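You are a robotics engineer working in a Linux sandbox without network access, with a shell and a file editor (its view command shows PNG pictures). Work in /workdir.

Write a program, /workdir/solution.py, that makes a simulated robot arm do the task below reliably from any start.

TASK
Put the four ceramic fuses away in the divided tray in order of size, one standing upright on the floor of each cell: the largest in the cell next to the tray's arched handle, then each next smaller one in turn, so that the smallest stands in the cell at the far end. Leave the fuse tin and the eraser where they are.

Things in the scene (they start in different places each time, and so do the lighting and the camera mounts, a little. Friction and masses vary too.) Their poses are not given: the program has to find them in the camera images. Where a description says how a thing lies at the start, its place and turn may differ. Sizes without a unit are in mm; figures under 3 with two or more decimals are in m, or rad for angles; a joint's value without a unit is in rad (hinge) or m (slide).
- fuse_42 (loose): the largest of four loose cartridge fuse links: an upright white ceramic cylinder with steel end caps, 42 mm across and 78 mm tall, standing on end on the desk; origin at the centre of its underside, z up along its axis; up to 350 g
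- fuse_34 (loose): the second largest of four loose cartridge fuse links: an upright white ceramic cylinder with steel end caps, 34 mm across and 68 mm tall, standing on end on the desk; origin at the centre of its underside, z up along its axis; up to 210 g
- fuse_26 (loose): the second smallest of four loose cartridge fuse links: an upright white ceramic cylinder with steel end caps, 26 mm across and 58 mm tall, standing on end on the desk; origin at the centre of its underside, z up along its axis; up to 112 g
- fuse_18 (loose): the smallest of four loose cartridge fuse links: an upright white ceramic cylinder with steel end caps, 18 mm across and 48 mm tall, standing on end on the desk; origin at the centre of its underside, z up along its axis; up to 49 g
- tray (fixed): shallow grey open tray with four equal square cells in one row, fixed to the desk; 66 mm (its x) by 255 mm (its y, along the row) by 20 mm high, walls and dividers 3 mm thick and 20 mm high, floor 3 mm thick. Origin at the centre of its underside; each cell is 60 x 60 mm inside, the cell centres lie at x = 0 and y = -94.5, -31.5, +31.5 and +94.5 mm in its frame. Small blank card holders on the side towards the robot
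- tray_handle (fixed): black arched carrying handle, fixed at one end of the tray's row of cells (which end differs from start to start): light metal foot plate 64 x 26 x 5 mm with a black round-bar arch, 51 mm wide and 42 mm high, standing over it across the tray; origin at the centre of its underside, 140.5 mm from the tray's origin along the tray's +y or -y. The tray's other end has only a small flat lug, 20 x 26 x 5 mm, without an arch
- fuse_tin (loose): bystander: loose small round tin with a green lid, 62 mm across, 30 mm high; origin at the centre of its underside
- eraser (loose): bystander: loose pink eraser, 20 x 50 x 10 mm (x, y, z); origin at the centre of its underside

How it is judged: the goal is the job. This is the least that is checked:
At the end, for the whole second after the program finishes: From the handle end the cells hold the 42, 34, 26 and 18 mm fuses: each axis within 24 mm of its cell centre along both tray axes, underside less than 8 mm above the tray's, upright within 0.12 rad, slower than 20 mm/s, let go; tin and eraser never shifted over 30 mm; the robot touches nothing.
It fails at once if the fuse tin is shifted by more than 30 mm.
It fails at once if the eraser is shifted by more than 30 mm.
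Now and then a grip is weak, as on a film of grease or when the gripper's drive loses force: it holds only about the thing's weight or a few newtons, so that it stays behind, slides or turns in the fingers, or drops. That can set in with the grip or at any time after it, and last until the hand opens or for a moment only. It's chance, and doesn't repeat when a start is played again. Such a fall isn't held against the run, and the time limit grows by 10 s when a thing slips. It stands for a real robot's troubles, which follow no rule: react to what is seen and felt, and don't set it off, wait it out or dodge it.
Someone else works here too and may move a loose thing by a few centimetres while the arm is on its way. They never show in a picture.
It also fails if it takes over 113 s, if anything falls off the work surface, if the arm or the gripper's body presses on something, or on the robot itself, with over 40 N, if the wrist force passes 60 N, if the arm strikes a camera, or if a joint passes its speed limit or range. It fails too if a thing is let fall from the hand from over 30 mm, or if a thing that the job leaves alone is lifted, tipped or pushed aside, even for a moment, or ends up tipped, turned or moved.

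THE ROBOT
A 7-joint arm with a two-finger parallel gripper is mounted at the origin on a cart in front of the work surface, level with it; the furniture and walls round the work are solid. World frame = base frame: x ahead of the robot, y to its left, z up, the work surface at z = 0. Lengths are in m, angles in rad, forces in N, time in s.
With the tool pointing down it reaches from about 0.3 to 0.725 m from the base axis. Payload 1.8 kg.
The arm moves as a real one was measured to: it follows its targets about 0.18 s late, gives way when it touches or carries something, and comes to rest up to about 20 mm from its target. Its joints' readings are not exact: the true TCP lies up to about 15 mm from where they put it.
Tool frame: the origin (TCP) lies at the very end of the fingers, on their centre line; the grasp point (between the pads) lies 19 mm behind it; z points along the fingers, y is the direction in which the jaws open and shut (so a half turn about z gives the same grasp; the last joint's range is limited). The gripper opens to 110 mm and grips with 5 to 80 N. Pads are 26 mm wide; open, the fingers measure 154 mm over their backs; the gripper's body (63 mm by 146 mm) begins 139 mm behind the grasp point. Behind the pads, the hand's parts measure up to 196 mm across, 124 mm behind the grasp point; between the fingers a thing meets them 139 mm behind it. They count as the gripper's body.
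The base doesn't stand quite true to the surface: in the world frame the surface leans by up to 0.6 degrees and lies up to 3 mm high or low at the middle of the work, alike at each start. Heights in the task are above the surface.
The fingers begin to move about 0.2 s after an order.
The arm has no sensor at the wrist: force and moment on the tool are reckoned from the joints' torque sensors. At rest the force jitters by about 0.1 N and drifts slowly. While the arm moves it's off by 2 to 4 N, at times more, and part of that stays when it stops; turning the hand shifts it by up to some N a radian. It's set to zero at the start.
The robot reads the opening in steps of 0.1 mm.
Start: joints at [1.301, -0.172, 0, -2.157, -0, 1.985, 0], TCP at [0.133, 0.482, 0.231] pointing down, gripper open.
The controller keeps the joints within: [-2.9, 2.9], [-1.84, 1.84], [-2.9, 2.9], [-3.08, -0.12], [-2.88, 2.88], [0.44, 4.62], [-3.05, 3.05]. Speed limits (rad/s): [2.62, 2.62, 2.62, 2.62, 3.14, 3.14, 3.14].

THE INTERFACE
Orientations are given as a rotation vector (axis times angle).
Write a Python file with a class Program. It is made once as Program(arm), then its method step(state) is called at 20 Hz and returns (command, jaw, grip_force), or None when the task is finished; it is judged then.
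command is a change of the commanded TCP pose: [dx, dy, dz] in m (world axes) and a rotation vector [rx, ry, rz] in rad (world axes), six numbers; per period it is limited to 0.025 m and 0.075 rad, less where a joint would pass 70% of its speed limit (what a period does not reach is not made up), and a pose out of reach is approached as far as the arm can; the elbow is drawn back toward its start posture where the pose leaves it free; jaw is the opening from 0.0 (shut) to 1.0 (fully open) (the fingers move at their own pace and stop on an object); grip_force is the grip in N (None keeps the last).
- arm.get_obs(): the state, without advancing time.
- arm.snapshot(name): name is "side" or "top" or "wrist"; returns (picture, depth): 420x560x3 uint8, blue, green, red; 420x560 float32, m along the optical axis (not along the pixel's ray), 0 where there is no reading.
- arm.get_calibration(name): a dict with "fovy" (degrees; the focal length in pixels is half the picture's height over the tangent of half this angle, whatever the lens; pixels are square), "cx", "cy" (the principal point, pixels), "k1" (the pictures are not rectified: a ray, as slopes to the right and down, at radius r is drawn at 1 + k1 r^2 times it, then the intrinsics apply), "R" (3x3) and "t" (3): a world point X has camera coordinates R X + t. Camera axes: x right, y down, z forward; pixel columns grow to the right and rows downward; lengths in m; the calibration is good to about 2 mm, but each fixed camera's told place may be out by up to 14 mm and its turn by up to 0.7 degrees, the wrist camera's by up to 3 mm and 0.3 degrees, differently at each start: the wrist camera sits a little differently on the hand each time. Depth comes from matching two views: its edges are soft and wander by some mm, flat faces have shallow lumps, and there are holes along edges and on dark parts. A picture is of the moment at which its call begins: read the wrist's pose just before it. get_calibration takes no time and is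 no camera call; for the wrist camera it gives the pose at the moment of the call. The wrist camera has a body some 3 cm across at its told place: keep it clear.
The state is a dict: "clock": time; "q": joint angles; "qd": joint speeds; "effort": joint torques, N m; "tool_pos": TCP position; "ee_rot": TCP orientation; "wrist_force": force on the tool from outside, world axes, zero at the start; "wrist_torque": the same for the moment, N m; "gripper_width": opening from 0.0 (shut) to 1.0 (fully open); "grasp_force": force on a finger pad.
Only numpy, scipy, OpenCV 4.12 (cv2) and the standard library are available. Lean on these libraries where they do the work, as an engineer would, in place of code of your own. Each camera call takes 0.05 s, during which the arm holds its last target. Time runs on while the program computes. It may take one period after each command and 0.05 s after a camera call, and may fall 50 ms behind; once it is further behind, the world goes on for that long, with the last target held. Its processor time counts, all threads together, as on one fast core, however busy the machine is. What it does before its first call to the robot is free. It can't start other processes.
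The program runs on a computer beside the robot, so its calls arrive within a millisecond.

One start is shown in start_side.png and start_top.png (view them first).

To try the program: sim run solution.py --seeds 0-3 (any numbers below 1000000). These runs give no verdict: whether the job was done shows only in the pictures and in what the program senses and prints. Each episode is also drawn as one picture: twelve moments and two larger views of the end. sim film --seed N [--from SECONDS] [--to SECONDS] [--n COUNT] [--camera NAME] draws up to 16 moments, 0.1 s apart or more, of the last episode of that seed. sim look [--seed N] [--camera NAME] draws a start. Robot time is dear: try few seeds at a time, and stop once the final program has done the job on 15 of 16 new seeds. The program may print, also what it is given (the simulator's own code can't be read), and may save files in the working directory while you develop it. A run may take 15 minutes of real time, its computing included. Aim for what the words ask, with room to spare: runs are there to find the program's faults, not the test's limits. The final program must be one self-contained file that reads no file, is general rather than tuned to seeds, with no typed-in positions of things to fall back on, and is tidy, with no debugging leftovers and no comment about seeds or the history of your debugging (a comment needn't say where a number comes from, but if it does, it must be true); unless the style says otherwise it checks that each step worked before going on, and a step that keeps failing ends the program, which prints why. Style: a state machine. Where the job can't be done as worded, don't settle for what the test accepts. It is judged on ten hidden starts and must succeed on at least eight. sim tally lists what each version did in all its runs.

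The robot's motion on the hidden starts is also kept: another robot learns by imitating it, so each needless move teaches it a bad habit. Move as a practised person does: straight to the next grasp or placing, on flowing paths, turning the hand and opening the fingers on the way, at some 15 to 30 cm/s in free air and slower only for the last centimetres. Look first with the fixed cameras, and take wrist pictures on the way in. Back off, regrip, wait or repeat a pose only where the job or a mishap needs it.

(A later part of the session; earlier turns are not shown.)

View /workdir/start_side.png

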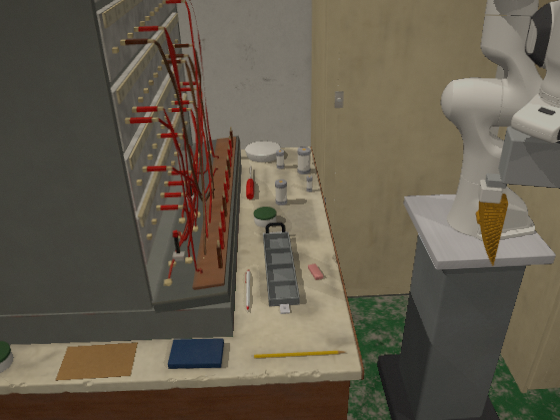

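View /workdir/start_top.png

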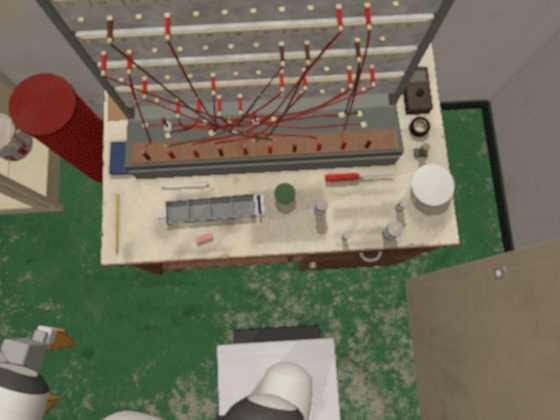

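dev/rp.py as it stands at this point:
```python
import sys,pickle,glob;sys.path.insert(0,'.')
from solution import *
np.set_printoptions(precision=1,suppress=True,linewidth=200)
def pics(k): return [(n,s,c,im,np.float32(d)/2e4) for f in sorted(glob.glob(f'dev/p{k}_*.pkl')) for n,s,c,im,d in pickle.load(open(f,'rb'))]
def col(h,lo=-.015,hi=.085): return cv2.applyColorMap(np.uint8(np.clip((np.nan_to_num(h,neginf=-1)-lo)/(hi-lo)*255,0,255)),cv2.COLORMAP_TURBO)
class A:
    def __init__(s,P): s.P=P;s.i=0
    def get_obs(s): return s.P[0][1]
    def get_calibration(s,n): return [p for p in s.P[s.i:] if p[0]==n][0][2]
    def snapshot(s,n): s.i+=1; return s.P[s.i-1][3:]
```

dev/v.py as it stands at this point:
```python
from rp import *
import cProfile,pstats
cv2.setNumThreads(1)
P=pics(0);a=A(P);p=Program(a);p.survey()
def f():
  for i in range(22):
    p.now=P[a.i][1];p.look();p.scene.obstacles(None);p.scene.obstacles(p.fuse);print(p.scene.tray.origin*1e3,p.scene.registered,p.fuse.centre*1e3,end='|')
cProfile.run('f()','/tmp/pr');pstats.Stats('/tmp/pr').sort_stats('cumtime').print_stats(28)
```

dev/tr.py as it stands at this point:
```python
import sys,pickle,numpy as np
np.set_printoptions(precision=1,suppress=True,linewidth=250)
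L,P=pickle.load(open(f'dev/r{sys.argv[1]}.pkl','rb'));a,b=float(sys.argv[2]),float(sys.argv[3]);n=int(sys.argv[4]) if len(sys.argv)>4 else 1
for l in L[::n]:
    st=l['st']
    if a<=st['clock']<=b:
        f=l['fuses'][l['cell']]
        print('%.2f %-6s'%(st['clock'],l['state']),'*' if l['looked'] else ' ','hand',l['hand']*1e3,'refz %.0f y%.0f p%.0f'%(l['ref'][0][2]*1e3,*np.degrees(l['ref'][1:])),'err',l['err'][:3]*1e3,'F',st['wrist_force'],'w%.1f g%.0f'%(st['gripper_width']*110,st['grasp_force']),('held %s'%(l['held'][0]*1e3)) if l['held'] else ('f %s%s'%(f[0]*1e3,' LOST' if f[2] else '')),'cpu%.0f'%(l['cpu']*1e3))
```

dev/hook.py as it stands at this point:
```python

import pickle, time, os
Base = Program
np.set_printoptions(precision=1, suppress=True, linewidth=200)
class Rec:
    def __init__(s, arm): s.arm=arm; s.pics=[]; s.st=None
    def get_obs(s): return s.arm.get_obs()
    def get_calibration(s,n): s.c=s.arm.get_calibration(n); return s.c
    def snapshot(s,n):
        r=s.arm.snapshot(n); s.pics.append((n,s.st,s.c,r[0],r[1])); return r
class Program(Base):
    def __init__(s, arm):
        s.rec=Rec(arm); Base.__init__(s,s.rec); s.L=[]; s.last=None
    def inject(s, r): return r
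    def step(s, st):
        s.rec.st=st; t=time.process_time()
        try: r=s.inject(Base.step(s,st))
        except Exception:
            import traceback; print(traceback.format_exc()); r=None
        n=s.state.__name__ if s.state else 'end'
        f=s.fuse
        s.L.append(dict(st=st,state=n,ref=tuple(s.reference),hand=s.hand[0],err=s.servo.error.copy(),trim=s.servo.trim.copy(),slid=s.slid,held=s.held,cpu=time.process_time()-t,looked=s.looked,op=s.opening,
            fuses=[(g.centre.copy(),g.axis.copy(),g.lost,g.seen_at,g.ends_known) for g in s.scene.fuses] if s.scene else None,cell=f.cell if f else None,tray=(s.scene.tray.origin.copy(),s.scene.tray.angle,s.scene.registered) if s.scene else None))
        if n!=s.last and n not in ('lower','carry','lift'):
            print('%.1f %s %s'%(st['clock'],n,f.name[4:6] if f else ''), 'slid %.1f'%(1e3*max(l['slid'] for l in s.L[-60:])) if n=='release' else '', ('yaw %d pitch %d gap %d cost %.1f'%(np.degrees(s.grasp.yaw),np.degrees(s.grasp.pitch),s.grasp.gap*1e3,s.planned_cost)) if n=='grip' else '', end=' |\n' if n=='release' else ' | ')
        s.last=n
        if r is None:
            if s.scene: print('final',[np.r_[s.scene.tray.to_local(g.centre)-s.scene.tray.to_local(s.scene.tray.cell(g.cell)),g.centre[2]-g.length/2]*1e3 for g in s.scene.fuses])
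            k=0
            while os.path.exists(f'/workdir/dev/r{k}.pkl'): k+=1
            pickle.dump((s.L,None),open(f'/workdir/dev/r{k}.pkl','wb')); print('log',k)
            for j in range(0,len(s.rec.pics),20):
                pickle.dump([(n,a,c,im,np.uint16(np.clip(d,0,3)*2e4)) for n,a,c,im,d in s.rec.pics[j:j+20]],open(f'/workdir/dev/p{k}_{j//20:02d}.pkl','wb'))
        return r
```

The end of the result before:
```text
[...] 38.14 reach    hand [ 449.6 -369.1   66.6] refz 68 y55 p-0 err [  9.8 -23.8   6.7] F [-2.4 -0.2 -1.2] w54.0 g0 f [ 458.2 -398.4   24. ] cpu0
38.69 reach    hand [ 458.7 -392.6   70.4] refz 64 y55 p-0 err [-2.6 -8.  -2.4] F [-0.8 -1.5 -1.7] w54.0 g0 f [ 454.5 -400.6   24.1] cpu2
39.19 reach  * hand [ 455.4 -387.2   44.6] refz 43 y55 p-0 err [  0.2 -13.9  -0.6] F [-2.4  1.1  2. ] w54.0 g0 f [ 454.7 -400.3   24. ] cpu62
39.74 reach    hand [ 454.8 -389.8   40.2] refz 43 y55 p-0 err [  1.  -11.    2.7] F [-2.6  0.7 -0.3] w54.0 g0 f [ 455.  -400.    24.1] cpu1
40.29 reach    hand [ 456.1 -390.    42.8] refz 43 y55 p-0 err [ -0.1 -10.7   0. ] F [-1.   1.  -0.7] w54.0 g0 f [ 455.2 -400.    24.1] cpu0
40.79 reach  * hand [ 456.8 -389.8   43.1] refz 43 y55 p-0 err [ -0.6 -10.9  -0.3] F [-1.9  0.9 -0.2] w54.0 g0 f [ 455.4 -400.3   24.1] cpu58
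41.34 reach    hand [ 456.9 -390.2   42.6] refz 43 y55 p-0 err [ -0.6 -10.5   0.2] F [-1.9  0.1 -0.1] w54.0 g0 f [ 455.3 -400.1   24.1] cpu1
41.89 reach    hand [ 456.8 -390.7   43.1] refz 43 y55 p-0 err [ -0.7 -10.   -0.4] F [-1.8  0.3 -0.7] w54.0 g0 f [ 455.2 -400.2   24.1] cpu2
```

```bash
cd /workdir; cat >> dev/rp.py <<'E'
class RA:
    def __init__(s,P): s.P=P;s.t=0;s.T=np.array([p[1]['clock'] for p in P])
    def get_obs(s): return s.P[0][1]
    def pick(s,n): return s.P[0] if n=='top' else s.P[1+np.abs(s.T[1:]-s.t).argmin()]
    def get_calibration(s,n): return s.pick(n)[2]
    def snapshot(s,n): return s.pick(n)[3:]
def replay(k,until,cb=None):
    P=pics(k);L,_=pickle.load(open(f'dev/r{k}.pkl','rb'));a=RA(P);p=Program(a)
    for l in L:
        if l['st']['clock']>until: break
        a.t=l['st']['clock']; p.next_look=0 if l['looked'] else a.t+(.04 if False else p.next_look-a.t if p.next_look>a.t else .04)
        r=p.step(l['st'])
        if cb: cb(p,l,a)
        if r is None: break
    return p,a
def crop(p,g,w=30,z=7):
    i,j=map_index(p.fuse.centre);G=np.pad(g,w);return cv2.resize(col(G[i:i+2*w,j:j+2*w],-.005,.035)[::-1,::-1],None,fx=z,fy=z,interpolation=0)
E
cat > dev/v.py <<'E'
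from rp import *
T=[]
def cb(p,l,a):
    t=l['st']['clock']
    if l['looked'] and any(abs(t-x)<.1 for x in TS): T.append(np.hstack([crop(p,p.scene.obstacles(p.fuse)[0]),a.pick('wrist')[3][:,70:490]]));print(t,p.state,p.fuse.axis)
TS=[32.2,33,35,36,37];replay(1,37.2,cb)
TS=[32.2];replay(0,40,cb)
cv2.imwrite('dev/a.png',np.vstack([np.hstack(T[i:i+2]) for i in (0,2,4)]))
E
python3 dev/v.py; python3 dev/tr.py 1 24.7 26.1 | cut -c1-170; python3 - <<'E'
import pickle
for k in range(3):
    L,_=pickle.load(open(f'dev/r{k}.pkl','rb'))
    print({l['cell']:round(l['st']['gripper_width']*110,1) for l in L if l['state']=='lower'})
E
```

View /workdir/dev/a.png

```text
The grip on the 18 mm fuse is failing; setting it down.
The fingers slid off the 18 mm fuse; gripping again.
The grip on the 18 mm fuse is failing; setting it down.
Dropped the 18 mm fuse.
32.175 <bound method Program.reach of <solution.Program object at 0x7f83a21a6e40>> [-0.3 -0.9 -0. ]
32.975 <bound method Program.reach of <solution.Program object at 0x7f83a21a6e40>> [-0.3 -0.9 -0. ]
34.975 <bound method Program.reach of <solution.Program object at 0x7f83a21a6e40>> [-0.4 -0.9  0. ]
35.975 <bound method Program.reach of <solution.Program object at 0x7f83a21a6e40>> [-0.3 -0.9 -0. ]
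36.975 <bound method Program.reach of <solution.Program object at 0x7f83a21a6e40>> [-0.3 -0.9  0. ]
The fingers slid off the 34 mm fuse; gripping again.
The grip on the 18 mm fuse is failing; setting it down.
Dropped the 18 mm fuse.
Stopped: there is no room to grasp the 18 mm fuse.
24.72 grip     hand [ 529.  -379.4   25.5] refz 24 y95 p-0 err [-0.1  0.9 -0.8] F [1.  0.3 0.1] w44.9 g0 f [ 530.8 -378.4   23.9] cpu0
24.77 grip     hand [ 529.1 -379.4   25.4] refz 24 y95 p-0 err [-0.2  0.9 -1.1] F [1.1 0.2 0.2] w28.1 g0 f [ 530.8 -378.4   23.9] cpu0
24.82 lift     hand [ 529.4 -379.3   25.3] refz 24 y95 p-0 err [-0.5  0.8 -1.2] F [-0.2  0.2  1.7] w14.3 g45 held [0.8 0.  1.4] cpu10
24.87 lift   * hand [ 529.7 -379.2   25.4] refz 32 y95 p-0 err [-0.8  0.7 -1.2] F [-0.7  0.2  2.5] w14.3 g45 held [0.9 0.  1.4] cpu51
24.97 lift     hand [ 530.  -379.1   25.4] refz 45 y95 p-0 err [-1.1  0.6 -1.3] F [-1.5  0.   2.1] w14.3 g45 held [0.9 0.  1.4] cpu2
25.02 lift   * hand [ 530.2 -379.1   25.5] refz 53 y95 p-0 err [-1.3  0.6 -0.7] F [-1.2  0.1 -0.9] w14.3 g45 held [0.8 0.  1.4] cpu45
25.12 lift     hand [ 532.4 -379.1   28.8] refz 59 y95 p-0 err [-3.5  0.6  3.6] F [-2.2  1.3 -3.3] w14.3 g45 held [0.8 0.  1.4] cpu0
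25.17 carry  * hand [ 534.3 -379.1   32.9] refz 68 y95 p-0 err [-5.5  0.6  5.6] F [-0.3  1.2 -2.7] w14.3 g45 held [1.  0.  1.4] cpu75
25.27 carry    hand [ 536.9 -378.2   44.3] refz 74 y95 p-0 err [-8.  -0.3  4.7] F [ 0.   0.6 -3.7] w14.3 g45 held [1.  0.  1.4] cpu2
25.32 carry  * hand [ 537.3 -377.7   50.6] refz 78 y95 p-0 err [-8.4 -0.1  3.7] F [-1.4  0.3 -2.6] w12.8 g34 held [0.8 0.  1.3] cpu148
25.42 carry    hand [ 536.5 -373.    64. ] refz 79 y95 p-0 err [-7.5  3.8  0.6] F [-0.6 -2.3 -2. ] w16.6 g3 held [0.8 0.  1.3] cpu1
25.47 carry    hand [ 536.1 -367.9   70.4] refz 80 y95 p-0 err [-7.   7.4 -1. ] F [ 0.9 -3.7 -3.1] w12.0 g46 held [0.8 0.  1.3] cpu2
25.52 carry  * hand [ 535.8 -360.6   75.6] refz 73 y95 p-0 err [-6.6  9.7 -2.8] F [-0.4 -4.  -0.5] w10.8 g45 held [1.3 0.  6.8] cpu56
25.62 carry    hand [ 534.4 -335.    80.9] refz 65 y95 p-0 err [-5.1  9.1 -4. ] F [-1.6 -1.7 -1. ] w10.8 g45 held [1.3 0.  6.8] cpu0
25.67 carry    hand [ 533.8 -318.3   81.4] refz 56 y95 p-0 err [-4.5  6.1 -3.7] F [ 0.7 -0.  -0.9] w10.8 g45 held [1.3 0.  6.8] cpu0
25.72 carry  * hand [ 534.1 -302.    80. ] refz 48 y95 p-0 err [-5.   0.3 -3.6] F [ 1.1 -1.5  1.2] w10.8 g45 held [1.1 0.  6.8] cpu43
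25.82 carry    hand [ 535.8 -276.7   68.9] refz 47 y95 p-0 err [ -7.8 -11.1  -1.8] F [-2.   1.6 -0.7] w10.8 g45 held [1.1 0.  6.8] cpu0
25.87 carry  * hand [ 535.2 -269.2   60.7] refz 46 y95 p-0 err [ -7.8 -14.2   0.1] F [-1.   1.8 -3.5] w10.8 g45 held [1.  0.  6.9] cpu49
25.97 carry    hand [ 530.7 -265.2   47.3] refz 46 y95 p-0 err [ -4.  -14.6   5. ] F [-0.6  1.4 -3.1] w10.8 g45 held [1.  0.  6.9] cpu3
26.02 carry  * hand [ 527.9 -267.2   43.3] refz 45 y95 p-0 err [ -1.4 -11.5   6.2] F [-1.2  0.9 -3.8] w10.8 g45 held [1.1 0.  6.8] cpu51
{0: 39.2, 1: 30.1, 2: 21.5}
{0: 39.2, 1: 31.1, 2: 22.9, 3: 12.0}
{0: 39.2, 1: 31.1, 2: 20.1}
Traceback (most recent call last):
  File "/workdir/dev/v.py", line 8, in <module>
    cv2.imwrite('dev/a.png',np.vstack([np.hstack(T[i:i+2]) for i in (0,2,4)]))
                            ~~~~~~~~~^^^^^^^^^^^^^^^^^^^^^^^^^^^^^^^^^^^^^^^^
ValueError: all the input array dimensions except for the concatenation axis must match exactly, but along dimension 1, the array at index 0 has size 1680 and the array at index 2 has size 840
```

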